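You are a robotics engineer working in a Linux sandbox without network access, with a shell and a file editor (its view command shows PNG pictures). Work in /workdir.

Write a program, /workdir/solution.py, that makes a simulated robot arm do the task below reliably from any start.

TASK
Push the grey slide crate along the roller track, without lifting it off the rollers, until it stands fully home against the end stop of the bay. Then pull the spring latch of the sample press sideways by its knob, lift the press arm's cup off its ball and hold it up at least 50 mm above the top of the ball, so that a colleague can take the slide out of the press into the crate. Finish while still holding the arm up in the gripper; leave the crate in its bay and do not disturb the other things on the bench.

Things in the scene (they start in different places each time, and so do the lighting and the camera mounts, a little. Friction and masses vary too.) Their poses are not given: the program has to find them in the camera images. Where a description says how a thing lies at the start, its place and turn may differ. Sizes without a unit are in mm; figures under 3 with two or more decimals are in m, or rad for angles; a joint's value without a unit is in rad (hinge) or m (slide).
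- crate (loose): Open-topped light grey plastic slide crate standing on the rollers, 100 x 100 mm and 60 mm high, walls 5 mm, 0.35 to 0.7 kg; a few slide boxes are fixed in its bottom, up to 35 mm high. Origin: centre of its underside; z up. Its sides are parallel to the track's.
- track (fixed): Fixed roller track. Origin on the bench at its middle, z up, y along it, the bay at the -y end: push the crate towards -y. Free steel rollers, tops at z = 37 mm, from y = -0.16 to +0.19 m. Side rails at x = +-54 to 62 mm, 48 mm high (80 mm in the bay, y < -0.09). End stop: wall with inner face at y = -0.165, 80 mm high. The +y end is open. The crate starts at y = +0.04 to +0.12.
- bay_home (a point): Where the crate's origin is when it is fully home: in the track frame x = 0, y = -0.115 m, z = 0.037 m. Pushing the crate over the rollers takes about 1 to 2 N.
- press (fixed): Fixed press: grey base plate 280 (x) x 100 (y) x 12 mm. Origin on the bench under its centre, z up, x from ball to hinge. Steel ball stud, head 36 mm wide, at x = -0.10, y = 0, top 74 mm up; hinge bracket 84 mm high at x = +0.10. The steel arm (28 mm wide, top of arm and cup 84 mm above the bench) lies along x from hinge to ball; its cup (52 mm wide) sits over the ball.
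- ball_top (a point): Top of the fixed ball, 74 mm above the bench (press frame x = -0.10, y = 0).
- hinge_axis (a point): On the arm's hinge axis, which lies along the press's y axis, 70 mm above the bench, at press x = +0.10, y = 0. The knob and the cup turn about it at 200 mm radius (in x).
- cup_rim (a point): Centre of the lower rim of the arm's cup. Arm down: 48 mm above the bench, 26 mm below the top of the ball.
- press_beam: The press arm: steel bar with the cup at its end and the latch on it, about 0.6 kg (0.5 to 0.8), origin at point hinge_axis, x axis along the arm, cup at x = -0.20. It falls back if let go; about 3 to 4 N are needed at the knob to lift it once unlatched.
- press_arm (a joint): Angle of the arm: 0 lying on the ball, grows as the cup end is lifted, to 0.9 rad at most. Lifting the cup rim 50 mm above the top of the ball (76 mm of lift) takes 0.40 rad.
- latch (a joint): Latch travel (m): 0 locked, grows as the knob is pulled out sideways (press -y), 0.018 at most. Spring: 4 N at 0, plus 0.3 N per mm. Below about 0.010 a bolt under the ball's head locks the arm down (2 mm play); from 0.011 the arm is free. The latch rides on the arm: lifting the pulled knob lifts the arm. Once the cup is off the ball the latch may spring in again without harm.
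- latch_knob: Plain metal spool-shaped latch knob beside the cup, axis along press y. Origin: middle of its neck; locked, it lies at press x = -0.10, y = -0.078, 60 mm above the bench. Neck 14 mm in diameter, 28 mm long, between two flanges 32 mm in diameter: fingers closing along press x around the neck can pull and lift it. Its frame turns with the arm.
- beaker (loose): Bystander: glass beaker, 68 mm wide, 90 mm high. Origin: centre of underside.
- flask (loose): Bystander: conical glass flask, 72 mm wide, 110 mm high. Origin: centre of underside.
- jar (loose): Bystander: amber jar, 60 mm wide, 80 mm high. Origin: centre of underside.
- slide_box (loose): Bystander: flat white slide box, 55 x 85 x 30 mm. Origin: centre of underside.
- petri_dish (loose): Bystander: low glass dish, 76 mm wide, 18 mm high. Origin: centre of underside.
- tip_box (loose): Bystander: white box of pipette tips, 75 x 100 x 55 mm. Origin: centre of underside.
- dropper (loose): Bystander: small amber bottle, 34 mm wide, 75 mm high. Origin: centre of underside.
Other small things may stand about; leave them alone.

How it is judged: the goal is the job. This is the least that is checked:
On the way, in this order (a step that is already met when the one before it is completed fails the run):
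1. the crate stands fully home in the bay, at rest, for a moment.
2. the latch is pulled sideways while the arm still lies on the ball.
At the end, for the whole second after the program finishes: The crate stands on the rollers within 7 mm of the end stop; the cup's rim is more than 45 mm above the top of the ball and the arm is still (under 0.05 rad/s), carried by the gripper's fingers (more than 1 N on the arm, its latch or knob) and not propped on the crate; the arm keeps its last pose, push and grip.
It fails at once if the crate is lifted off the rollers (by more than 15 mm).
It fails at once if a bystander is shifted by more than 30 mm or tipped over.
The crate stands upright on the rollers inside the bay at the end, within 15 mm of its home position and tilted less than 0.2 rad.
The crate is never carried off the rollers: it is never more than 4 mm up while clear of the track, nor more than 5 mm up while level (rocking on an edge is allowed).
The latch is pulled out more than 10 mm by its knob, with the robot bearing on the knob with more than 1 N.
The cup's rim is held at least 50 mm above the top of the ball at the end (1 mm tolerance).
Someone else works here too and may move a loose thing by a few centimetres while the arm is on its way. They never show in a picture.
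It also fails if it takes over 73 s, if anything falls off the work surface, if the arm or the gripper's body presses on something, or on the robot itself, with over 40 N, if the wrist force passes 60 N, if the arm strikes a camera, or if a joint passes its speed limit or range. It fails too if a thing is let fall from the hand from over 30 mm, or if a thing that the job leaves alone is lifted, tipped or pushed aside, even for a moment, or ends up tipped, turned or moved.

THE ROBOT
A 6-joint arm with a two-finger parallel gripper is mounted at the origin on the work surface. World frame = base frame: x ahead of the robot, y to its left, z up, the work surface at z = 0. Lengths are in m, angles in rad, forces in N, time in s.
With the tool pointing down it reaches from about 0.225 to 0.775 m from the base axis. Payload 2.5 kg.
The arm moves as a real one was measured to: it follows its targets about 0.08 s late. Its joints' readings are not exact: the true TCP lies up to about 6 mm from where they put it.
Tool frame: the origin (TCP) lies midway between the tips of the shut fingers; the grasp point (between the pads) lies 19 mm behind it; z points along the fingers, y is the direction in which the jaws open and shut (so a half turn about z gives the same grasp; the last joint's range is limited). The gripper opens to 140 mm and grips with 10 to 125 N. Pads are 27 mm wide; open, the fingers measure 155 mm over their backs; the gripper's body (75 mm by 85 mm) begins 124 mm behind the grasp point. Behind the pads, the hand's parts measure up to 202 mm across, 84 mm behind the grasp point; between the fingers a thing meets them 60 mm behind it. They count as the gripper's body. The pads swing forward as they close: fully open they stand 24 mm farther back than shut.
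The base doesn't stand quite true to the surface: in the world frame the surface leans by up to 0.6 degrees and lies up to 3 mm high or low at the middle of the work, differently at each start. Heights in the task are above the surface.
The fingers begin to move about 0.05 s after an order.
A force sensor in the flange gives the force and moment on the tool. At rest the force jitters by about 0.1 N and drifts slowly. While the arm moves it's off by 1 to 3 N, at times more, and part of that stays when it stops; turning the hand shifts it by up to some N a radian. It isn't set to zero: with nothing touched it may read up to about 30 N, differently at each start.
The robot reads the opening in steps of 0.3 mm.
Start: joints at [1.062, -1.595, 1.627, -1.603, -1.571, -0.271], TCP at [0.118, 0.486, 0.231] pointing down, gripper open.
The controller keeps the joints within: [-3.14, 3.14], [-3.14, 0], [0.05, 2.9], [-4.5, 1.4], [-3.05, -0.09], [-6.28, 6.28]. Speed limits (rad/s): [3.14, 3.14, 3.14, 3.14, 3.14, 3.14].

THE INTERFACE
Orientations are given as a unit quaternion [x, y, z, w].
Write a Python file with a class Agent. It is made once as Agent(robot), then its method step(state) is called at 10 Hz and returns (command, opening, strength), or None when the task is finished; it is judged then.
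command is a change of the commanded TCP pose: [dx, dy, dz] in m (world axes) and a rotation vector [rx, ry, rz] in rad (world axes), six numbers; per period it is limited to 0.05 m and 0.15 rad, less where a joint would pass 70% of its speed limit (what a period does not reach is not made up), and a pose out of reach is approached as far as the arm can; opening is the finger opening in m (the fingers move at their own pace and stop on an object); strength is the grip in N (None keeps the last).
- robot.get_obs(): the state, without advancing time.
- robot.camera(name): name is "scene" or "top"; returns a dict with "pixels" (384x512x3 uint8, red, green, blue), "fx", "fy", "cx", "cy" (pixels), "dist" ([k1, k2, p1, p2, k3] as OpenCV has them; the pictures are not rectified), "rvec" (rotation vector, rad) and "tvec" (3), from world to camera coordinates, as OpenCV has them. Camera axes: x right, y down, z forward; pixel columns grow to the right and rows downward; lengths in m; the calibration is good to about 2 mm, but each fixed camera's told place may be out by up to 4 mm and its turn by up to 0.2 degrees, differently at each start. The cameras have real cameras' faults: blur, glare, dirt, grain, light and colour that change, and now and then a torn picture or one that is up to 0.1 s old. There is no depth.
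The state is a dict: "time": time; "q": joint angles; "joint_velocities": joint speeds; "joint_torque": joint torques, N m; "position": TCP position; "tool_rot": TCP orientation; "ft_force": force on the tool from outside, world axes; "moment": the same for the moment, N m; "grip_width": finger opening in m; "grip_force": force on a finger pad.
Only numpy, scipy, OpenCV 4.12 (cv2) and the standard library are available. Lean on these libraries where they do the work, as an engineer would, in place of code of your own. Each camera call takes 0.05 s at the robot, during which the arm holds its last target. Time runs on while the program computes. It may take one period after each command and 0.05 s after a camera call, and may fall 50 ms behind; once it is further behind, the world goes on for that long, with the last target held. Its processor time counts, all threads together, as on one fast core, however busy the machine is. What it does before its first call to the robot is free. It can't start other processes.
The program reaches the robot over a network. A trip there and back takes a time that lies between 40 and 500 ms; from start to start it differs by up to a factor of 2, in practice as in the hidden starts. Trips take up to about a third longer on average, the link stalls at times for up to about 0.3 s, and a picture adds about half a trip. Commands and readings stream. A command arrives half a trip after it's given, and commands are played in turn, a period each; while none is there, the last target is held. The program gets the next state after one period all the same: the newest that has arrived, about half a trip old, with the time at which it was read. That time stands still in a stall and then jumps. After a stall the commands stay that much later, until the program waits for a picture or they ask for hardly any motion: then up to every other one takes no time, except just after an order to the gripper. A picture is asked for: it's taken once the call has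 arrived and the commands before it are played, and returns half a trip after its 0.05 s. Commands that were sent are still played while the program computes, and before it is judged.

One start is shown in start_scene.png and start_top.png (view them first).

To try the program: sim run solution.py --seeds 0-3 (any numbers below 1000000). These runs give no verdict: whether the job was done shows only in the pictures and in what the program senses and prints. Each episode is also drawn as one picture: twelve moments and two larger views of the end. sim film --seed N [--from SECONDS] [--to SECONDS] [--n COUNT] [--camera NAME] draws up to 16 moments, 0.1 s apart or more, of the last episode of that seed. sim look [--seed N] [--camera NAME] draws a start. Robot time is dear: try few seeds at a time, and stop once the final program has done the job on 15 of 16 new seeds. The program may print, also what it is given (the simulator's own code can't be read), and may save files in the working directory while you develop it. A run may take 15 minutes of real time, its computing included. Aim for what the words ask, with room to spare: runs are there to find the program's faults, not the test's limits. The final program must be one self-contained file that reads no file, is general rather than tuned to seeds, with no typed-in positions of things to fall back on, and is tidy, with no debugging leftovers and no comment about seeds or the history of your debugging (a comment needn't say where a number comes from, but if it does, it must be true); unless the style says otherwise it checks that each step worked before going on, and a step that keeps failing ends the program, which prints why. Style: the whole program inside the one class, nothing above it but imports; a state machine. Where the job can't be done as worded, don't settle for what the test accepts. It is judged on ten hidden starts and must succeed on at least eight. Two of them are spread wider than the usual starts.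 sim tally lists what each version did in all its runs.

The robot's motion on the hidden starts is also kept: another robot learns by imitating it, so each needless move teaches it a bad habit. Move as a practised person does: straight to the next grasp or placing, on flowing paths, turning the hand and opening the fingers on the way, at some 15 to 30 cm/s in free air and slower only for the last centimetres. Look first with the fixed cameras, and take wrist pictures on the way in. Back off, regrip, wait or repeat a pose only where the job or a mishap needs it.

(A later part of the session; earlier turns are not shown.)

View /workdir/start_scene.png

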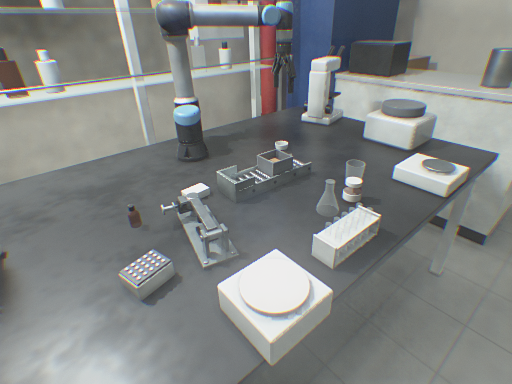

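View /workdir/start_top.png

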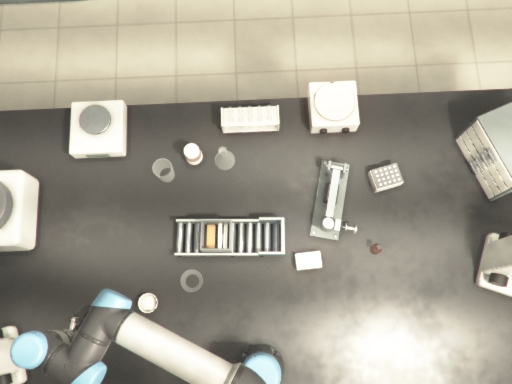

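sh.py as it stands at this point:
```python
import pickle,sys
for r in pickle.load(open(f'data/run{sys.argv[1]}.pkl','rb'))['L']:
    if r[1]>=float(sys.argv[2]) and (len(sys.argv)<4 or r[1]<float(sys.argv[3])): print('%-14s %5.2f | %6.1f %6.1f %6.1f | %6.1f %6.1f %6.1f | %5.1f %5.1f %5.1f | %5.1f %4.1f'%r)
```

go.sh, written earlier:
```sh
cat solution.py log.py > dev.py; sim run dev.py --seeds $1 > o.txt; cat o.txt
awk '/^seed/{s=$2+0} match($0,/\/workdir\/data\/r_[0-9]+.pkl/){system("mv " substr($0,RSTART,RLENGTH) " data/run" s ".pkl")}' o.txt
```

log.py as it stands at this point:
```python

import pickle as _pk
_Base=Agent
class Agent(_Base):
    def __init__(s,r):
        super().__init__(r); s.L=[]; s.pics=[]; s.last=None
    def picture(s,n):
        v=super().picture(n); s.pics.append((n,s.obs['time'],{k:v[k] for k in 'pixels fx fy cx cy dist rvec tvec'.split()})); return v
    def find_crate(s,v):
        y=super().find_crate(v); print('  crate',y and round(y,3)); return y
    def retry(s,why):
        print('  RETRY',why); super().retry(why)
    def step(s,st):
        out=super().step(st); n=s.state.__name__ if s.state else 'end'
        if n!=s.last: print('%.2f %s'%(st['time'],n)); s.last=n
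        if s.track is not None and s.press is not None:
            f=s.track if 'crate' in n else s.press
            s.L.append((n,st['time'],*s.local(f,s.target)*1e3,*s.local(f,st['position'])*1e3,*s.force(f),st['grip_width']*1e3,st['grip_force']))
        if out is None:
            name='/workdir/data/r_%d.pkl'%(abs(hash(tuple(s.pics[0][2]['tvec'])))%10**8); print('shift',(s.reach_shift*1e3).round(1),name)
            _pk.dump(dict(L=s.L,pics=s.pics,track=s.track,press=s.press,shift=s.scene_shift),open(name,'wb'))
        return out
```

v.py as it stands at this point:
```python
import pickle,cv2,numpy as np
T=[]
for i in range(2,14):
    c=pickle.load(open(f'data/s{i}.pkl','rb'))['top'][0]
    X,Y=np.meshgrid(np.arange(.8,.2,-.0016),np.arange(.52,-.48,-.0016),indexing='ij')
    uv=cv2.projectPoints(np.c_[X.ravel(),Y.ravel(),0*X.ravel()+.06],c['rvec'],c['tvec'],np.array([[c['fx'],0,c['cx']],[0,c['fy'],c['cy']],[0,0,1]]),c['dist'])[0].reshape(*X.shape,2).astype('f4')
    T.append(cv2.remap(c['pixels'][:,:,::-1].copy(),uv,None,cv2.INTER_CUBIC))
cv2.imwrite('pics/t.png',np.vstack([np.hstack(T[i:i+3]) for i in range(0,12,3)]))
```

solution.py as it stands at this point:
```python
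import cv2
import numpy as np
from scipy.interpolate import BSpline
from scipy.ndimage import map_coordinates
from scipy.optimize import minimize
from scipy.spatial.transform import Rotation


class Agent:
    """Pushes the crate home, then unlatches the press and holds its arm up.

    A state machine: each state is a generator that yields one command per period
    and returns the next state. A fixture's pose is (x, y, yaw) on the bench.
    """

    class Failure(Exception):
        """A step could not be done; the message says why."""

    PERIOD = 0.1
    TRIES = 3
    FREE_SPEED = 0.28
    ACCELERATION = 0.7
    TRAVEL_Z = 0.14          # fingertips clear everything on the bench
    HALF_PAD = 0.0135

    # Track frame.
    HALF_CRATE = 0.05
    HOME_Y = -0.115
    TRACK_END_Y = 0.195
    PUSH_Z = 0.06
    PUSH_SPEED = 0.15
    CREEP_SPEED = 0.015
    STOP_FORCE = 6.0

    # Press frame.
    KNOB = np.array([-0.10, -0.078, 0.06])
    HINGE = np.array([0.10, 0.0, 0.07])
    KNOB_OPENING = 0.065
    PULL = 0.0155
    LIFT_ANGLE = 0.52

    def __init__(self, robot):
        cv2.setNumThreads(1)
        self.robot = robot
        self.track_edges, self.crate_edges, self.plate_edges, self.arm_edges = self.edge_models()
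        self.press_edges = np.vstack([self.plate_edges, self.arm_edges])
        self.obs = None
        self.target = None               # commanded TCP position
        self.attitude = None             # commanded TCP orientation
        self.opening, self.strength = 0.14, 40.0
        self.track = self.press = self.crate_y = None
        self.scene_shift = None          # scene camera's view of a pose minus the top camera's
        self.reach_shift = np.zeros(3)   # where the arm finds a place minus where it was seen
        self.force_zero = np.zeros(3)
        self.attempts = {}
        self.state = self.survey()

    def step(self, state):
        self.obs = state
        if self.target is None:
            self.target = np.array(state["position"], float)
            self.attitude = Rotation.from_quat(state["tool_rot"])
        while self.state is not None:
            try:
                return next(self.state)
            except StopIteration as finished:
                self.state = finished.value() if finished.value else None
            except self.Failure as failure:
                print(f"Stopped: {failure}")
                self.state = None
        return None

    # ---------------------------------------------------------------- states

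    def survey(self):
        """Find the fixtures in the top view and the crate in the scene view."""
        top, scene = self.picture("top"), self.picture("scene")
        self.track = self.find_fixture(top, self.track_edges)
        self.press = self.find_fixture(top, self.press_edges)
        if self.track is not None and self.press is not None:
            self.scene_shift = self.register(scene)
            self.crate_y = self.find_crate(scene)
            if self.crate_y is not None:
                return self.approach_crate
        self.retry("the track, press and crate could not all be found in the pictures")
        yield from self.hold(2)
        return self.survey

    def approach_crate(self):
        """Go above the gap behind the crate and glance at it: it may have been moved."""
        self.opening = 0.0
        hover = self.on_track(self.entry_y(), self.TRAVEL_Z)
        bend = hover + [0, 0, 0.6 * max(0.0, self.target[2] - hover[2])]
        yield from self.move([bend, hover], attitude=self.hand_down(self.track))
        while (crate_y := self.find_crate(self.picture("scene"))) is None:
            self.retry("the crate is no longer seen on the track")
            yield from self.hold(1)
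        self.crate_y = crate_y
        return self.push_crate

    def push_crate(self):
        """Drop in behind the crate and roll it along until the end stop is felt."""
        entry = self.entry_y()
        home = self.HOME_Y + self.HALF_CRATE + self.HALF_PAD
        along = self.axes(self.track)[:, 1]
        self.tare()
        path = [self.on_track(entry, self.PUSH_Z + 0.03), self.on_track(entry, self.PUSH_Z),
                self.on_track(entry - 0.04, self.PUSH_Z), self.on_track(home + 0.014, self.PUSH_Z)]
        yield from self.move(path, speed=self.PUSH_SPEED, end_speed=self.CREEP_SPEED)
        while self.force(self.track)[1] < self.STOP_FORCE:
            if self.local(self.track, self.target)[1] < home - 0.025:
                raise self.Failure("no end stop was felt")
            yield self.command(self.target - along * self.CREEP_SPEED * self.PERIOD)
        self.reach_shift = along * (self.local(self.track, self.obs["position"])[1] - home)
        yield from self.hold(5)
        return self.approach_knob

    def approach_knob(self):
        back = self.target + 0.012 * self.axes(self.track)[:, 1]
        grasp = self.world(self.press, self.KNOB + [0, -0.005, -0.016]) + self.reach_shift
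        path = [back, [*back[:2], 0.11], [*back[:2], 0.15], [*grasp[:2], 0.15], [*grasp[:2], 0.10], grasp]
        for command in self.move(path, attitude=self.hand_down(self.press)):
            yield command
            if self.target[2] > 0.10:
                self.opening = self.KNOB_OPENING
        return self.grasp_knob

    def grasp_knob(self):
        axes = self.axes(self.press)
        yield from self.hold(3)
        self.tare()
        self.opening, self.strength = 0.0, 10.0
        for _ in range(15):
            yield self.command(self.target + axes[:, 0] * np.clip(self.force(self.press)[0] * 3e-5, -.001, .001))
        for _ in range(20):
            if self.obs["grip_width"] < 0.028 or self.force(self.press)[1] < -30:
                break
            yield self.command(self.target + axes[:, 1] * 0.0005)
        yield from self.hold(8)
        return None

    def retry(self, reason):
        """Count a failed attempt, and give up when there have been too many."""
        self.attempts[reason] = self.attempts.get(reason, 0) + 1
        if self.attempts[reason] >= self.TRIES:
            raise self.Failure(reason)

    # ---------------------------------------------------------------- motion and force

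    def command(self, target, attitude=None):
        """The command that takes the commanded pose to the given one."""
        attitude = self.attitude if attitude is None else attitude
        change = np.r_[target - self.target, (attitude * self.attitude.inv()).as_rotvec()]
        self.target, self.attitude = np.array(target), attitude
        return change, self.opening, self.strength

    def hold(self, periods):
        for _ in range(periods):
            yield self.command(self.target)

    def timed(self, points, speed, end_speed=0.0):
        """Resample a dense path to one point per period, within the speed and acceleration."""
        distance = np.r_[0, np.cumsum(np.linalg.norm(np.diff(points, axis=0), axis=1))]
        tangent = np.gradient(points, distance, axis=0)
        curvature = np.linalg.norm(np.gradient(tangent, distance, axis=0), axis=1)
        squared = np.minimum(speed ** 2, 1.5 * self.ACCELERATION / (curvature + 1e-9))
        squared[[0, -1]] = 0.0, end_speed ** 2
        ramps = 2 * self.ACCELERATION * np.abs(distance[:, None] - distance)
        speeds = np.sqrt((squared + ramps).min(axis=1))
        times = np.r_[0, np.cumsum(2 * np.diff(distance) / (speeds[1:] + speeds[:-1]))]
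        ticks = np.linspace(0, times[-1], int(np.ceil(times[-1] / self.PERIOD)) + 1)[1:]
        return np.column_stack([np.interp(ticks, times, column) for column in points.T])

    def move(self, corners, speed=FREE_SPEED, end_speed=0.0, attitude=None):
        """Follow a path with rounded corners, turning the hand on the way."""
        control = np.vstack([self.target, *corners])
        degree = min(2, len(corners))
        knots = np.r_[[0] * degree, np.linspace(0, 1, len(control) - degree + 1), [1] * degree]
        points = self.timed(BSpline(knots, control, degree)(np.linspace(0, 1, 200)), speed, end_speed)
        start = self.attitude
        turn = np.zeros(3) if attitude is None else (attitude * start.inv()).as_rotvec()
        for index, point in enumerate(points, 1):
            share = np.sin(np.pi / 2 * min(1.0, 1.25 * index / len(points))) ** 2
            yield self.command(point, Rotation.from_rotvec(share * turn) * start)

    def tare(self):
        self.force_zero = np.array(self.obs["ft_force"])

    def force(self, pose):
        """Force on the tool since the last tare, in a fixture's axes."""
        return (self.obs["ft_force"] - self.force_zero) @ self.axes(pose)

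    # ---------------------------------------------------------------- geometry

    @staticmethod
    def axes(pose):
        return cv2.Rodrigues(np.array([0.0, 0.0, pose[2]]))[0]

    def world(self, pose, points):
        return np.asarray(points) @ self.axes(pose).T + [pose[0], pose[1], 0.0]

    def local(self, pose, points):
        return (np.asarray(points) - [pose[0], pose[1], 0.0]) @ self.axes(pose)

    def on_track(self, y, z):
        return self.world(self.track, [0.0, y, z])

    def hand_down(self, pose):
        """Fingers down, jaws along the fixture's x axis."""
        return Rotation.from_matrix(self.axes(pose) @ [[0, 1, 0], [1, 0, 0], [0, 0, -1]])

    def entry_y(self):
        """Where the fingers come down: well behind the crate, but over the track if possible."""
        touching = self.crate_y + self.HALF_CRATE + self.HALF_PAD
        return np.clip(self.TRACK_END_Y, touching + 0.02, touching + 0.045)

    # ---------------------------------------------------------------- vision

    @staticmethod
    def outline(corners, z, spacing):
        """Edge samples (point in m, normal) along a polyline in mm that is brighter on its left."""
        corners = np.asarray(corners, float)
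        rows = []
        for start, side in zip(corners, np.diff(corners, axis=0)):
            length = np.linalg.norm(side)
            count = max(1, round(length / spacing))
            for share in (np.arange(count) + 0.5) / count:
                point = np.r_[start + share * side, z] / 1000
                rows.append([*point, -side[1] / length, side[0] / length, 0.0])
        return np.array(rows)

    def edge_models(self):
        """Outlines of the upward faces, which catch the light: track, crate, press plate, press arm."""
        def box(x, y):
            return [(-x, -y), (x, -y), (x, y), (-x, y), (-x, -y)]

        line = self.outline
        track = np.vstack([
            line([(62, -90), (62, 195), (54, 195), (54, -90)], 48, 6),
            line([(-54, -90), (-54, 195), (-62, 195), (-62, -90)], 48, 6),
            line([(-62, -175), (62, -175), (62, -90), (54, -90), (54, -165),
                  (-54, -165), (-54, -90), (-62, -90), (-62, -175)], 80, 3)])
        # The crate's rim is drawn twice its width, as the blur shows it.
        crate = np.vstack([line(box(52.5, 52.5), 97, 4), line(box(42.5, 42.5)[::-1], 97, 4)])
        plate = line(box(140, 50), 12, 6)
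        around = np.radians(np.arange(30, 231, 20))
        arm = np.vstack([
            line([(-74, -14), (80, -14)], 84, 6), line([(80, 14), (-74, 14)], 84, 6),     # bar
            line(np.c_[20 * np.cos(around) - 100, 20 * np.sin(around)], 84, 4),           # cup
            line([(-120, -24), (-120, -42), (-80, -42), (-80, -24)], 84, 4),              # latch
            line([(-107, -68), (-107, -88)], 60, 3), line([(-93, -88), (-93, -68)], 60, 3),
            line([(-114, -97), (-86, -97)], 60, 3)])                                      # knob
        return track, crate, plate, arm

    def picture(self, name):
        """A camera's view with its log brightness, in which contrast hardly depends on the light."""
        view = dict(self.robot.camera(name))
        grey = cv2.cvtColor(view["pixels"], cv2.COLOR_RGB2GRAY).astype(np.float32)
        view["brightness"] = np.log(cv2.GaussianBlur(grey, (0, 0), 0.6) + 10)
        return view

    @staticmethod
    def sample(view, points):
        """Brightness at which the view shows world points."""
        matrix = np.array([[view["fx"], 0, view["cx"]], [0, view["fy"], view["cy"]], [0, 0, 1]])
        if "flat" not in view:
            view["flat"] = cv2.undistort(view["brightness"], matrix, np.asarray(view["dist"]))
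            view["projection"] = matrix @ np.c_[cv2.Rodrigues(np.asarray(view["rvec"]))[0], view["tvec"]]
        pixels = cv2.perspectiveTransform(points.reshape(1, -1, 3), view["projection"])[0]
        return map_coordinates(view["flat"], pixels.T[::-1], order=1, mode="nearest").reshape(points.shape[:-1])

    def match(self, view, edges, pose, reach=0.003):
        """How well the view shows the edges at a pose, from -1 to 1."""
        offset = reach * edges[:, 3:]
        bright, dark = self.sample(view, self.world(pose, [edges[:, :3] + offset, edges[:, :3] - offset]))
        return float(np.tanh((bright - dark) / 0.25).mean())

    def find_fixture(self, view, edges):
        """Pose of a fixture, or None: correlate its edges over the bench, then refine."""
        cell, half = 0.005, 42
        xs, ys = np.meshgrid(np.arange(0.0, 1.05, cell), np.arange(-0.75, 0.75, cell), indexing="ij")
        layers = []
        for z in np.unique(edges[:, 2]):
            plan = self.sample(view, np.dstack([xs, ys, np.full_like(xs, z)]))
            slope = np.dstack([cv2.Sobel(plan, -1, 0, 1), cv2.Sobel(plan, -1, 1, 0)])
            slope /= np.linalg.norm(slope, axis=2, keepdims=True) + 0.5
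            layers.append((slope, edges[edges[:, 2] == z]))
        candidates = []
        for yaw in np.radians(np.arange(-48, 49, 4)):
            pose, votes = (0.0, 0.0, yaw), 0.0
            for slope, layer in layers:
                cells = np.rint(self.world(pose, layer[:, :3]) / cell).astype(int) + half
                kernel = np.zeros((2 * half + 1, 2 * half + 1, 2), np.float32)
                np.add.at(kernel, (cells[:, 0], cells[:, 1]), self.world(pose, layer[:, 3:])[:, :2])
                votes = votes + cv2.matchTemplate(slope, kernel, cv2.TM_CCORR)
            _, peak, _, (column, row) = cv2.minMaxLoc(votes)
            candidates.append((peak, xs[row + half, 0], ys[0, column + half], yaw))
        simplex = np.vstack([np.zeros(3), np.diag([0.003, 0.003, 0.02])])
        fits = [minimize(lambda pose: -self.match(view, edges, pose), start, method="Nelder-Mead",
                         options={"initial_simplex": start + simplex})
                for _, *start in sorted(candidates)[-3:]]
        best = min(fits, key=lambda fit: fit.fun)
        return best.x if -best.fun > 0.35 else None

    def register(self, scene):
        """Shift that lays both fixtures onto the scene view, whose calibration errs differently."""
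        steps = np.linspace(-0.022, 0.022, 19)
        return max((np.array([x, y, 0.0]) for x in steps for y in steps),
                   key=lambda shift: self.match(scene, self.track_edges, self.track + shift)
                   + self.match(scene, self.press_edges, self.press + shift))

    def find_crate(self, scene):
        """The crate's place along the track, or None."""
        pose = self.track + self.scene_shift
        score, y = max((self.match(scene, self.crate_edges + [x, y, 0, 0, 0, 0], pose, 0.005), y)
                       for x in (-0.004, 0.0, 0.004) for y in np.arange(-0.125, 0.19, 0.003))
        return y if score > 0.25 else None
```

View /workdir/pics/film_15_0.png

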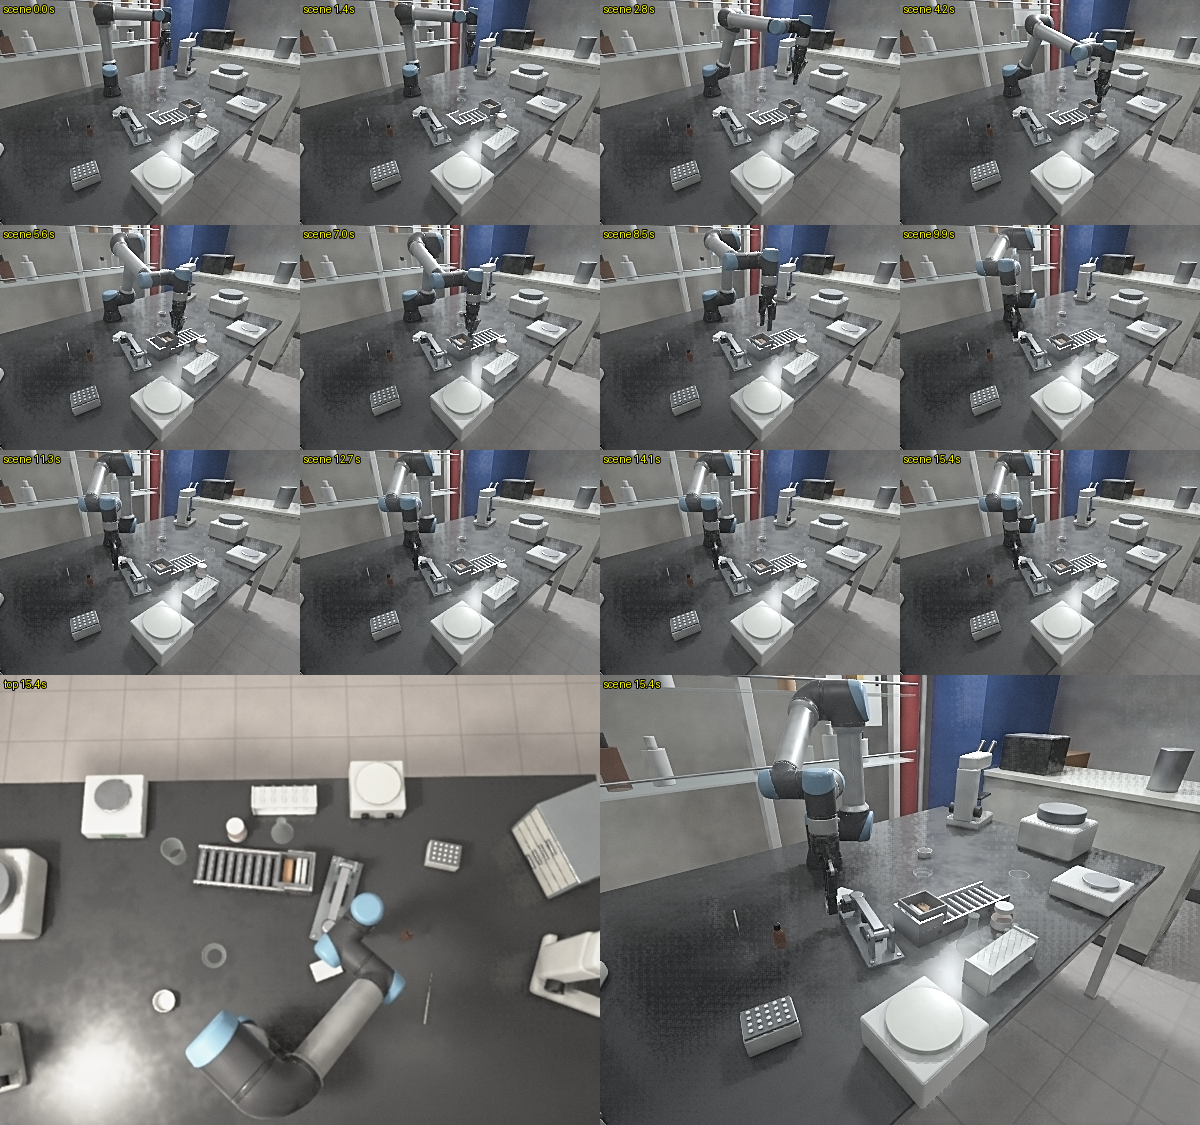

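```bash
cd /workdir; cat > ed.py <<'E'
s=open('solution.py').read()
a=s.index('    PERIOD = 0.1'); b=s.index('    def step(')
s=s[:a]+'''    PERIOD = 0.1
    TRIES = 3
    FREE_SPEED = 0.28
    ACCELERATION = 0.7
    TRAVEL_Z = 0.14          # fingertips clear everything on the bench
    HALF_PAD = 0.0135
    FINGER_GIVE = 6e-5       # m/N by which the fingers bend, unseen by the joints
    BLOCKED_FORCE = 22.0

    # The crate, in the track frame.
    HALF_CRATE = 0.05
    CRATE_TOP = 0.097
    HOME_Y = -0.115
    TRACK_END_Y = 0.195
    SIGHT_ERROR = 0.014      # most by which sight and touch should disagree
    PUSH_Z = 0.06
    PUSH_SPEED = 0.16
    CREEP_SPEED = 0.016
    CREEP_LEAD = 0.0045      # bounds the force on the stop, however late the readings are
    STOP_FORCE = 5.0

    # The knob, in the press frame. Its neck is only 1 mm longer than the pads are wide,
    # so they are aimed at the rim of its outer flange; a grip on the neck serves as well.
    GRASP = np.array([-0.10, -0.088, 0.044])
    HINGE = np.array([0.10, 0.0, 0.07])
    FLANGE_WIDTH = 0.031     # finger opening read on the flange
    NECK_WIDTH = 0.013       # and on the neck
    KNOB_OPENING = 0.065
    LIGHT_GRIP = 10.0
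    FIRM_GRIP = 40.0
    PULL = 0.0165
    PULL_SPEED = 0.04
    LIFT_ANGLE = 0.52
    LIFT_SPEED = 0.10
    START_LEAN = -0.1        # the hand turns with the press arm, starting from this lean

    def __init__(self, robot):
        cv2.setNumThreads(1)
        self.robot = robot
        self.track_edges, self.crate_edges, self.press_edges = self.edge_models()
        self.obs = None
        self.target = None               # commanded TCP position
        self.attitude = None             # commanded TCP orientation
        self.opening, self.strength = 0.14, self.FIRM_GRIP
        self.track = self.press = self.crate_y = None
        self.scene_shift = None          # scene camera's view of a pose minus the top camera's
        self.reach_shift = np.zeros(3)   # where the arm finds a place minus where it was seen
        self.force_zero = np.zeros(3)
        self.trail = []                  # poses since the knob was gripped, for the way back
        self.attempts = {}
        self.state = self.survey()

'''+s[b:]
a=s.index('    def approach_crate('); b=s.index('    def retry(')
s=s[:a]+'''    def approach_crate(self):
        """Go above the gap behind the crate and glance at it: it may have been moved."""
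        hover = self.on_track(self.entry_y(), self.TRAVEL_Z)
        if self.target[2] < self.CRATE_TOP:
            path = [*self.column(self.target), hover]
        else:
            path = [hover + [0, 0, 0.6 * (self.target[2] - hover[2])], hover]
        yield from self.travel(path, self.hand_down(self.track), opening=0.0)
        while (crate_y := self.find_crate(self.picture("scene"))) is None:
            self.retry("the crate is no longer seen on the track")
            yield from self.hold(1)
        self.crate_y = crate_y
        return self.push_crate

    def push_crate(self):
        """Drop in behind the crate and roll it along until the end stop is felt."""
        entry = self.entry_y()
        home = self.HOME_Y + self.HALF_CRATE + self.HALF_PAD
        near = home + self.SIGHT_ERROR
        path = [self.on_track(entry, self.PUSH_Z + 0.03), self.on_track(entry, self.PUSH_Z),
                self.on_track(max(entry - 0.04, (entry + near) / 2), self.PUSH_Z),
                self.on_track(near, self.PUSH_Z)]
        if abs(self.along_track(self.target) - entry) > 0.007:
            path.insert(0, self.on_track(entry, self.TRAVEL_Z - 0.005))
        self.tare()
        readings = []
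        for command in self.move(path, self.PUSH_SPEED, end_speed=self.CREEP_SPEED):
            yield command
            readings.append(self.obs["ft_force"])
            if np.linalg.norm(self.force(self.track)) > self.BLOCKED_FORCE:
                return self.ease_off_crate
        self.force_zero = np.median(readings[-10:], axis=0)

        deadline = self.obs["time"] + 6.0
        while self.force(self.track)[1] < self.STOP_FORCE:
            reached = self.along_track(self.obs["position"])
            if reached < home - 2 * self.SIGHT_ERROR or self.obs["time"] > deadline:
                return self.ease_off_crate
            limit = min(near - 0.006, reached - self.CREEP_LEAD)
            y = max(limit, self.along_track(self.target) - self.CREEP_SPEED * self.PERIOD)
            yield self.command(self.on_track(y, self.PUSH_Z))
        shift = self.along_track(self.obs["position"]) + self.FINGER_GIVE * self.force(self.track)[1] - home
        if shift > self.SIGHT_ERROR:
            return self.ease_off_crate
        self.reach_shift = shift * self.axes(self.track)[:, 1]
        return self.approach_knob

    def ease_off_crate(self):
        """After a push that did not end at the stop: take the load off and start again."""
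        yield from self.move([self.obs["position"] + self.axes(self.track) @ [0, 0.01, 0.005]])
        self.retry("the crate could not be pushed up to the end stop")
        return self.approach_crate

    def approach_knob(self):
        """Swing over the press down around the knob, and see that the crate has stayed home."""
        back = self.target + 0.012 * self.axes(self.track)[:, 1]
        grasp = self.world(self.press, self.GRASP) + self.reach_shift
        path = [back, *self.column(back), *self.column(grasp)[::-1], grasp]
        attitude = self.about_hinge(self.START_LEAN) * self.hand_down(self.press)
        yield from self.travel(path, attitude, self.KNOB_OPENING)
        crate_y = self.find_crate(self.picture("scene"))
        yield from self.hold(1)
        if crate_y is not None and crate_y > self.HOME_Y + self.SIGHT_ERROR:
            self.retry("the crate does not stay in the bay")
            self.crate_y = crate_y
            return self.approach_crate
        return self.grasp_knob

    def grasp_knob(self):
        """Close lightly, centre the hand on the knob by feel, then grip firmly."""
        across = self.axes(self.press)[:, 0]
        self.trail = [(self.target, self.attitude)]
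        self.tare()
        self.opening, self.strength = 0.0, self.LIGHT_GRIP
        yield from self.hold(1)
        for _ in range(25):
            width, push = self.obs["grip_width"], self.force(self.press)[0]
            if width < self.NECK_WIDTH / 2 or (self.holding() and abs(push) < 6.0):
                break
            error = 0.0
            if abs(push) > 4.0:
                gap = width - (self.FLANGE_WIDTH if width > self.FLANGE_WIDTH - 0.003 else self.NECK_WIDTH)
                error = (self.obs["position"] - self.target) @ across
                error += np.sign(push) * max(gap, 0.0) / 2 + self.FINGER_GIVE * push
            yield self.command(self.target + across * np.clip(error, -0.003, 0.003))
        if not self.holding():
            return (yield from self.let_go("the fingers do not close on the knob"))
        self.strength = self.FIRM_GRIP
        yield from self.hold(1)
        return self.pull_latch

    def pull_latch(self):
        """Draw the knob out sideways, and check its travel and the spring's pull."""
        outwards = -self.axes(self.press)[:, 1]
        start = self.target
        self.trail = [(start, self.attitude)]
        for command in self.move([start + self.PULL * outwards], self.PULL_SPEED):
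            yield command
            self.trail.append((self.target, self.attitude))
            if self.force(self.press)[1] > self.BLOCKED_FORCE:
                return (yield from self.let_go("the latch is stuck"))
        for _ in range(12):
            travel = (self.obs["position"] - start) @ outwards
            if travel > 0.012 and self.holding() and self.force(self.press)[1] > 3.0:
                return self.lift_arm
            yield from self.hold(1)
        return (yield from self.let_go("the latch does not come out with the hand"))

    def lift_arm(self):
        """Carry the knob round the hinge, turning the hand with it and yielding along the arm."""
        pivot = self.target + self.axes(self.press) @ ((self.HINGE - self.GRASP) * [1, 0, 1])
        spoke, attitude = self.target - pivot, self.attitude
        radius = np.linalg.norm(spoke)
        arc = self.timed(np.linspace([0.0], [radius * self.LIFT_ANGLE], 100), self.LIFT_SPEED)
        give = 0.0
        for angle in arc[:, 0] / radius:
            turn = self.about_hinge(angle)
            arm_axes = turn.as_matrix() @ self.axes(self.press)
            lengthwise, _, upwards = (self.obs["ft_force"] - self.force_zero) @ arm_axes
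            if not self.holding():
                return (yield from self.let_go("the knob slips out of the fingers"))
            if upwards < -self.BLOCKED_FORCE:
                return (yield from self.let_go("the press arm does not come up"))
            give += 2.5e-5 * (lengthwise - np.clip(lengthwise, -3.0, 3.0))
            yield self.command(pivot + turn.apply(spoke) + give * arm_axes[:, 0], turn * attitude)
            self.trail.append((self.target, self.attitude))
        return self.hold_up

    def hold_up(self):
        """Finish once the hand is at rest at the top with the knob still in it."""
        for _ in range(20):
            yield from self.hold(1)
            arrived = np.linalg.norm(self.obs["position"] - self.target) < 0.005
            if arrived and self.holding() and np.abs(self.obs["joint_velocities"]).max() < 0.02:
                print("Done: the crate is home and the press arm is held up.")
                return None
        return (yield from self.let_go("the press arm is not held still at its height"))

    def let_go(self, reason):
        """After a mishap at the knob: lay the arm back the way it came, open, and try again."""
        if not self.holding():
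            self.opening = self.KNOB_OPENING
            yield from self.hold(4)
        for pose in reversed(self.trail):
            yield self.command(*pose)
        yield from self.hold(2)
        self.opening = self.KNOB_OPENING
        yield from self.hold(6)
        self.retry(reason)
        return self.grasp_knob

'''+s[b:]
s=s.replace('''    def tare(self):''','''    def travel(self, corners, attitude, opening):
        """Move through free air, setting the fingers once they are above the fixtures."""
        for command in self.move(corners, attitude=attitude):
            yield command
            if self.target[2] > self.CRATE_TOP:
                self.opening = opening

    def holding(self):
        return self.NECK_WIDTH - 0.004 < self.obs["grip_width"] < self.FLANGE_WIDTH + 0.003 \\
            and self.obs["grip_force"] > 5.0

    def tare(self):''')
s=s.replace('''    def local(self, pose, points):
        return (np.asarray(points) - [pose[0], pose[1], 0.0]) @ self.axes(pose)

''','')
s=s.replace('''    def hand_down(''','''    def along_track(self, point):
        return (point - self.on_track(0.0, 0.0)) @ self.axes(self.track)[:, 1]

    def column(self, point):
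        """Path corners that lead straight up from a point to the travelling height."""
        return [[*point[:2], self.TRAVEL_Z - 0.03], [*point[:2], self.TRAVEL_Z + 0.01]]

    def about_hinge(self, angle):
        return Rotation.from_rotvec(angle * self.axes(self.press)[:, 1])

    def hand_down(''')
s=s.replace("track, crate, press plate, press arm.","track, crate, press.").replace("        plate = line(box(140, 50), 12, 6)\n","").replace("        arm = np.vstack([\n","        press = np.vstack([\n            line(box(140, 50), 12, 6),                                                    # plate\n").replace("return track, crate, plate, arm","return track, crate, press")
a=s.index('    def picture('); b=s.index('    def match(')
s=s[:a]+'''    def picture(self, name):
        """A view: rectified log brightness, whose contrast hardly depends on the light, and its projection."""
        camera = self.robot.camera(name)
        matrix = np.array([[camera["fx"], 0, camera["cx"]], [0, camera["fy"], camera["cy"]], [0, 0, 1]])
        grey = cv2.cvtColor(camera["pixels"], cv2.COLOR_RGB2GRAY).astype(np.float32)
        brightness = np.log(cv2.GaussianBlur(grey, (0, 0), 0.6) + 10)
        projection = matrix @ np.c_[cv2.Rodrigues(np.asarray(camera["rvec"]))[0], camera["tvec"]]
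        return cv2.undistort(brightness, matrix, np.asarray(camera["dist"])), projection

    @staticmethod
    def sample(view, points):
        """Brightness at which the view shows world points."""
        image, projection = view
        pixels = cv2.perspectiveTransform(points.reshape(1, -1, 3), projection)[0]
        return map_coordinates(image, pixels.T[::-1], order=1, mode="nearest").reshape(points.shape[:-1])

'''+s[b:]
open('solution.py','w').write(s)
l=open('log.py').read()
l=l.replace("    def picture(s,n):\n        v=super().picture(n); s.pics.append((n,s.obs['time'],{k:v[k] for k in 'pixels fx fy cx cy dist rvec tvec'.split()})); return v",
"""        s.real=r; s.robot=s
    def camera(s,n):
        v=s.real.camera(n); s.pics.append((n,s.obs['time'],v)); return v
    def local(s,p,x): return (np.asarray(x)-[p[0],p[1],0])@s.axes(p)""")
l=l.replace("        if out is None:\n","        if out is None:\n            s.camera('top'); s.camera('scene')\n")
open('log.py','w').write(l)
E
python3 ed.py; sh go.sh 0-2; python3 sh.py 0 6.3 7.6; python3 sh.py 0 9.2;  python3 sh.py 1 9.6
```

```text
seed 0: ran (14.11 s, 0.49 s of it while the program computed)
  peaks (forces smoothed over 0.04 s; joint_speed as a share of its limit): {'wrist_N': 16.86, 'joint_speed': 0.27}
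  printed:
      crate 0.124
    0.00 approach_crate
      crate 0.124
    3.23 push_crate
    6.86 approach_knob
      crate -0.11
    9.82 grasp_knob
    10.43 pull_latch
    11.03 lift_arm
    12.22 hold_up
    Done: the crate is home and the press arm is held up.
    12.53 end
    shift [-0.2 -1.8 -0. ] /workdir/data/r_60308513.pkl
seed 1: ran (15.29 s, 0.48 s of it while the program computed)
  peaks (forces smoothed over 0.04 s; joint_speed as a share of its limit): {'wrist_N': 20.88, 'joint_speed': 0.25}
  printed:
      crate 0.073
    0.00 approach_crate
      crate 0.076
    3.00 push_crate
    6.88 approach_knob
      crate -0.113
    10.68 grasp_knob
    11.48 pull_latch
    12.08 lift_arm
    13.28 hold_up
    Done: the crate is home and the press arm is held up.
    13.58 end
    shift [ 0.8 -7.7 -0. ] /workdir/data/r_2202586.pkl
seed 2: ran (13.89 s, 0.47 s of it while the program computed)
  peaks (forces smoothed over 0.04 s; joint_speed as a share of its limit): {'wrist_N': 15.2, 'joint_speed': 0.26}
  printed:
      crate 0.103
    0.00 approach_crate
      crate 0.106
    2.89 push_crate
    6.43 approach_knob
      crate -0.113
    10.03 grasp_knob
    10.43 pull_latch
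    10.93 lift_arm
    12.12 hold_up
    Done: the crate is home and the press arm is held up.
    12.32 end
    shift [-0.2 -1.7 -0. ] /workdir/data/r_83345763.pkl
seed 0 drawn, picture: /workdir/pics/film_18_0.png
seed 1 drawn, picture: /workdir/pics/film_18_1.png
seed 2 drawn, picture: /workdir/pics/film_18_2.png
3 run
push_crate      6.36 |   -0.0  -50.3   60.0 |   -0.1  -46.4   60.0 |   0.2   1.0  -0.2 |   0.0  0.4
push_crate      6.46 |    0.0  -51.9   60.0 |   -0.1  -48.0   59.9 |  -0.2   0.9  -0.2 |   0.0  0.4
push_crate      6.56 |   -0.0  -53.5   60.0 |   -0.1  -49.6   59.9 |  -0.8   0.2  -0.5 |   0.0  0.4
push_crate      6.66 |    0.0  -55.1   60.0 |   -0.1  -51.2   59.9 |   0.3   1.5  -0.0 |   0.0  0.4
push_crate      6.76 |    0.0  -56.7   60.0 |   -0.1  -52.7   59.9 |  -1.9   3.4   0.3 |  -0.0  1.5
approach_knob   6.86 |   30.5  211.7   60.5 |   30.4  211.3   59.9 |  -3.3   7.7   0.3 |  -0.0  3.9
approach_knob   6.96 |   29.4  218.0   67.9 |   30.4  211.1   59.9 |  -4.0  14.6   0.6 |  -0.0  7.6
approach_knob   7.06 |   29.0  220.3   84.3 |   30.1  211.8   60.2 |  -0.7   0.7  -1.7 |   0.0  0.5
approach_knob   7.16 |   29.0  220.3  106.0 |   29.6  215.9   65.4 |   0.3   1.1   0.5 |   0.0  0.0
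approach_knob   7.26 |   29.0  220.3  122.5 |   28.9  219.5   78.7 |  -0.7   1.0  -1.0 |   0.0  0.0
approach_knob   7.36 |   28.8  219.8  132.3 |   29.0  220.3   98.5 |   0.2   0.1   1.4 |   0.0  0.0
approach_knob   7.46 |   25.3  211.5  138.4 |   29.2  220.4  116.8 |  -0.6   1.0   1.5 |  20.3  0.0
approach_knob   7.56 |   18.8  195.7  142.8 |   29.1  219.9  129.1 |   0.7   1.8   1.0 |  45.3  0.0
approach_knob   9.26 |  -99.7  -89.8   57.4 |  -99.3  -90.0  103.4 |   1.0  -0.1   2.5 |  65.1  0.0
approach_knob   9.36 |  -99.7  -89.8   47.4 |  -99.4  -90.0   81.9 |   1.2   1.1   0.1 |  65.1  0.0
approach_knob   9.45 |  -99.7  -89.8   44.0 |  -99.7  -89.8   64.5 |   1.4  -0.2   1.0 |  65.1  0.0
approach_knob   9.56 |  -99.7  -89.8   44.0 |  -99.9  -89.7   50.9 |   1.2  -0.4  -1.0 |  65.1  0.0
grasp_knob      9.82 |  -99.7  -89.8   44.0 |  -99.7  -89.8   44.0 |   0.0   0.0   0.0 |  65.1  0.0
grasp_knob      9.93 |  -99.7  -89.8   44.0 |  -99.7  -89.8   44.0 |   0.1   0.1   0.3 |  65.1  0.0
grasp_knob     10.03 |  -99.7  -89.8   44.0 |  -99.7  -89.8   44.0 |  -0.2  -0.1  -0.0 |  44.8  0.0
grasp_knob     10.12 |  -96.8  -89.8   44.0 |  -97.8  -90.0   45.0 |  15.6   0.8  -3.3 |  31.1 11.3
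grasp_knob     10.22 |  -96.8  -89.8   44.0 |  -97.8  -89.9   44.9 |  15.3   0.3  -2.9 |  31.1 11.4
grasp_knob     10.32 |  -96.8  -89.8   44.0 |  -96.8  -90.0   44.6 |   3.1   0.6   3.0 |  31.1 11.2
pull_latch     10.43 |  -96.8  -92.4   44.0 |  -96.5  -90.0   44.4 |  -2.5   1.7   9.3 |  28.9 47.3
pull_latch     10.53 |  -96.8  -96.2   44.0 |  -96.5  -90.1   44.5 |  -2.7   2.4   8.7 |  28.9 47.3
pull_latch     10.62 |  -96.8  -99.9   44.0 |  -96.5  -91.4   44.5 |  -2.2   5.1   9.7 |  28.9 47.3
pull_latch     10.72 |  -96.8 -103.7   44.0 |  -96.5  -94.6   44.4 |  -2.6   5.9   9.9 |  28.9 47.4
pull_latch     10.82 |  -96.8 -106.3   44.0 |  -96.5  -98.2   44.4 |  -2.9   6.3   9.8 |  28.9 47.4
pull_latch     10.93 |  -96.8 -106.3   44.0 |  -96.5 -101.8   44.4 |  -2.9   7.6   8.9 |  28.9 47.4
lift_arm       11.03 |  -97.3 -106.3   47.4 |  -96.5 -104.6   44.4 |  -2.8   8.2  10.0 |  28.9 47.5
lift_arm       11.12 |  -98.1 -106.3   56.7 |  -96.6 -105.4   44.4 |  -3.1   8.5   8.9 |  28.9 47.4
lift_arm       11.22 |  -98.5 -106.3   66.6 |  -97.2 -105.0   46.2 |   2.6   9.1  -4.5 |  28.9 46.3
lift_arm       11.32 |  -98.4 -106.3   76.5 |  -97.9 -105.0   53.2 |   0.0   7.6  -4.2 |  28.9 46.3
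lift_arm       11.43 |  -97.9 -106.3   86.4 |  -98.5 -105.1   62.7 |   0.3   7.5  -5.7 |  28.9 46.3
lift_arm       11.53 |  -96.8 -106.3   96.3 |  -98.7 -105.1   72.6 |  -2.1   8.8  -4.2 |  28.9 46.3
lift_arm       11.62 |  -95.3 -106.3  106.1 |  -98.4 -105.1   81.7 |  -3.0   8.0  -3.3 |  28.9 46.3
lift_arm       11.72 |  -93.3 -106.3  115.8 |  -97.6 -105.1   92.4 |  -2.9   8.2  -2.3 |  28.9 46.3
lift_arm       11.82 |  -90.8 -106.3  125.4 |  -96.3 -105.1  102.3 |  -5.2   8.0  -2.7 |  28.9 46.3
lift_arm       11.93 |  -87.8 -106.3  134.9 |  -94.5 -105.1  112.1 |  -4.0   8.3  -2.3 |  28.9 46.3
lift_arm       12.03 |  -84.7 -106.3  143.6 |  -92.3 -105.1  121.8 |  -5.3   8.0  -3.3 |  28.9 46.3
lift_arm       12.12 |  -83.4 -106.3  146.8 |  -89.5 -105.0  131.3 |  -5.2   8.5  -2.7 |  28.9 46.2
hold_up        12.22 |  -83.4 -106.3  146.8 |  -86.4 -105.1  140.3 |  -6.4   9.1  -0.1 |  28.9 46.3
hold_up        12.32 |  -83.4 -106.3  146.8 |  -84.5 -105.1  145.2 |  -7.9   9.8  -0.3 |  28.9 46.3
hold_up        12.43 |  -83.4 -106.3  146.8 |  -84.1 -105.1  146.4 |  -7.6   9.0  -1.4 |  28.9 46.3
end            12.53 |  -83.4 -106.3  146.8 |  -84.2 -105.0  146.5 |  -6.6   8.9  -1.8 |  28.9 46.2
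approach_knob   9.68 |  -99.4  -95.8  128.2 |  -88.6  -65.5  141.1 |   0.6  -2.2   1.2 |  65.1  0.0
approach_knob   9.78 |  -99.4  -95.8  115.9 |  -94.7  -82.6  137.6 |  -0.5  -2.6   1.6 |  65.1  0.0
approach_knob   9.88 |  -99.4  -95.8   96.9 |  -98.2  -92.6  132.8 |  -0.5  -1.9   0.9 |  65.1  0.0
approach_knob   9.98 |  -99.4  -95.8   74.2 |  -99.2  -95.8  124.9 |  -0.1  -1.1   0.9 |  65.1  0.0
approach_knob  10.08 |  -99.4  -95.8   57.4 |  -99.2  -96.2  111.0 |   1.6  -1.5   1.6 |  65.1  0.0
approach_knob  10.18 |  -99.4  -95.8   47.4 |  -99.2  -96.1   91.2 |   0.1  -0.4   2.9 |  65.1  0.0
approach_knob  10.28 |  -99.4  -95.8   44.0 |  -99.4  -95.8   70.3 |   1.0  -2.1   0.8 |  65.1  0.0
approach_knob  10.38 |  -99.4  -95.8   44.0 |  -99.6  -95.6   55.2 |  -0.1  -1.2   0.6 |  65.1  0.0
grasp_knob     10.68 |  -99.4  -95.8   44.0 |  -99.5  -95.7   43.9 |   0.0   0.0   0.0 |  65.1  0.0
grasp_knob     10.78 |  -99.4  -95.8   44.0 |  -99.4  -95.8   44.0 |   0.3   0.4  -0.1 |  65.1  0.0
grasp_knob     10.88 |  -99.4  -95.8   44.0 |  -99.4  -95.7   44.0 |   0.6  -0.0   0.1 |  50.9  0.0
grasp_knob     10.98 |  -96.4  -95.8   44.0 |  -97.1  -96.0   45.1 |  20.5  -1.3  -1.2 |  39.2 10.1
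grasp_knob     11.08 |  -93.4  -95.8   44.0 |  -97.0  -95.9   45.1 |  20.1  -1.4  -1.0 |  38.9 10.1
grasp_knob     11.18 |  -91.7  -95.8   44.0 |  -95.6  -95.9   45.1 |  19.1  -0.5   2.2 |  36.4  9.8
grasp_knob     11.28 |  -91.6  -95.8   44.0 |  -92.6  -96.0   45.4 |  14.6   0.5   5.9 |  31.1 10.5
grasp_knob     11.38 |  -91.6  -95.8   44.0 |  -91.6  -96.1   45.0 |   2.8   2.7  11.6 |  31.1 10.5
pull_latch     11.48 |  -91.6  -98.4   44.0 |  -91.2  -96.1   44.9 |  -2.9   3.9  17.3 |  28.9 45.4
pull_latch     11.58 |  -91.6 -102.1   44.0 |  -91.2  -96.2   45.0 |  -3.2   3.8  16.1 |  28.9 46.8
pull_latch     11.68 |  -91.6 -105.9   44.0 |  -91.2  -97.2   45.0 |  -4.3   3.8  15.5 |  28.9 46.8
pull_latch     11.78 |  -91.6 -109.6   44.0 |  -91.2 -100.0   45.0 |  -4.2   5.5  15.7 |  28.9 46.8
pull_latch     11.88 |  -91.6 -112.3   44.0 |  -91.2 -103.6   45.0 |  -4.6   7.0  17.2 |  28.9 46.9
pull_latch     11.97 |  -91.6 -112.3   44.0 |  -91.2 -106.9   44.9 |  -4.8   6.7  18.0 |  28.9 46.9
lift_arm       12.08 |  -92.1 -112.3   47.4 |  -91.3 -110.4   44.9 |  -4.9   8.4  17.8 |  28.9 47.0
lift_arm       12.18 |  -93.0 -112.3   56.7 |  -91.3 -112.1   44.9 |  -5.1   8.9  18.3 |  28.9 47.0
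lift_arm       12.28 |  -93.4 -112.3   66.6 |  -91.6 -111.8   45.7 |  -1.8   8.8   7.2 |  28.9 46.0
lift_arm       12.38 |  -93.3 -112.3   76.5 |  -92.3 -110.8   49.5 |   3.1   8.2  -3.2 |  28.9 45.3
lift_arm       12.48 |  -92.8 -112.3   86.4 |  -92.9 -111.0   58.5 |   0.2   8.9  -1.9 |  28.9 45.3
lift_arm       12.58 |  -91.7 -112.3   96.3 |  -93.2 -111.0   68.4 |   1.4   9.4  -2.5 |  28.9 45.3
lift_arm       12.68 |  -90.2 -112.3  106.1 |  -93.0 -111.0   78.3 |   0.1   8.1  -1.9 |  28.9 45.2
lift_arm       12.78 |  -88.2 -112.3  115.9 |  -92.3 -111.0   88.3 |  -0.2   8.1  -2.8 |  28.9 45.2
lift_arm       12.88 |  -85.7 -112.3  125.5 |  -91.3 -111.0   97.3 |   0.9   8.1  -3.5 |  28.9 45.2
lift_arm       12.98 |  -82.7 -112.3  135.0 |  -89.5 -111.0  107.9 |   1.5   6.6  -3.1 |  28.9 45.2
lift_arm       13.07 |  -79.5 -112.3  143.7 |  -87.6 -111.0  116.9 |   0.4   9.5  -3.9 |  28.9 45.2
lift_arm       13.18 |  -78.2 -112.3  146.9 |  -84.8 -111.0  127.3 |   0.7   9.6  -3.8 |  28.9 45.2
hold_up        13.28 |  -78.2 -112.3  146.9 |  -81.8 -111.0  136.6 |   1.7   9.9  -4.2 |  28.9 45.2
hold_up        13.38 |  -78.2 -112.3  146.9 |  -79.1 -111.1  143.5 |   0.1   9.0  -3.9 |  28.9 45.2
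hold_up        13.48 |  -78.2 -112.3  146.9 |  -78.1 -111.0  146.1 |   0.2   9.1  -3.5 |  28.9 45.2
end            13.58 |  -78.2 -112.3  146.9 |  -78.1 -110.9  146.3 |   0.9   9.0  -4.3 |  28.9 45.2
```

View /workdir/pics/film_18_1.png

```bash
cd /workdir; cat > chk.py <<'E'
from solution import *
import pickle,sys
a=Agent(None);I=[]
for s in sys.argv[1:]:
    d=pickle.load(open(f'data/run{s}.pkl','rb'));a.track,a.press,a.scene_shift=d['track'],d['press'],d['shift']
    def view(c):
        class R: camera=lambda n:c
        a.robot=R;return a.picture('')
    t0,t1,s1=d['pics'][0][2],d['pics'][-2][2],d['pics'][-1][2]
    v=view(s1);arm=a.press_edges[a.press_edges[:,2]>.08];pose=a.press+a.scene_shift
    def rot(t):
        R=Rotation.from_rotvec([0,t,0]);return np.c_[R.apply(arm[:,:3]-a.HINGE)+a.HINGE,R.apply(arm[:,3:])]
    sc,t=max((a.match(v,rot(t),pose),t) for t in np.arange(0,.9,.005))
    print(s,'arm angle %.3f (score %.2f) rim above ball %.0f mm; crate y %s'%(t,sc,70+200*np.sin(t)-22*np.cos(t)-74,a.find_crate(v)))
    def crop(c,p,w,h,k):
        u=cv2.perspectiveTransform(np.array([[p]]),view(c)[1])[0,0]
        return cv2.resize(cv2.getRectSubPix(c['pixels'][:,:,::-1].copy(),(w,h),tuple(u)),None,fx=k,fy=k,interpolation=cv2.INTER_CUBIC)
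    g=[cv2.equalizeHist(cv2.cvtColor(c['pixels'],7)) for c in(t0,t1)]
    im=np.hstack([crop(s1,a.world(pose,[-.05,0,.11]),110,80,3),np.dstack([g[0],g[0],g[1]])[100:340,130:420]])
    cv2.putText(im,s,(4,16),0,.6,(0,255,255),2);I.append(im)
while len(I)%3:I.append(0*I[0])
cv2.imwrite('pics/t.png',np.vstack([np.hstack(I[i:i+3]) for i in range(0,len(I),3)]))
E
python3 chk.py 0 1 2
```

View /workdir/pics/t.png

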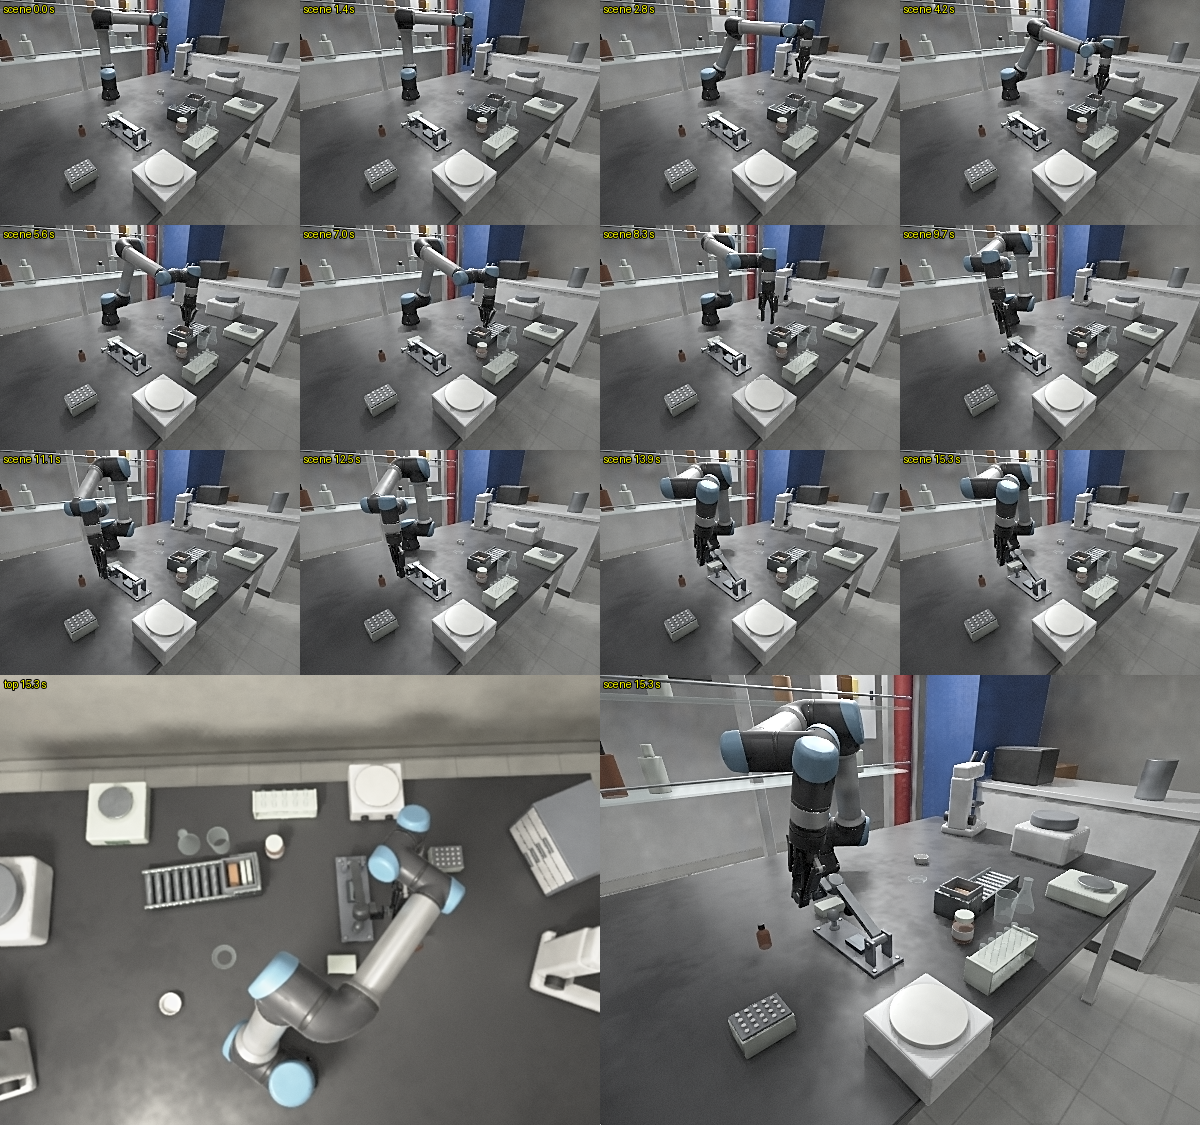

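```text
0 arm angle 0.535 (score 0.91) rim above ball 79 mm; crate y -0.10999999999999999
1 arm angle 0.520 (score 0.65) rim above ball 76 mm; crate y -0.11299999999999999
2 arm angle 0.500 (score 0.85) rim above ball 73 mm; crate y -0.11299999999999999
```

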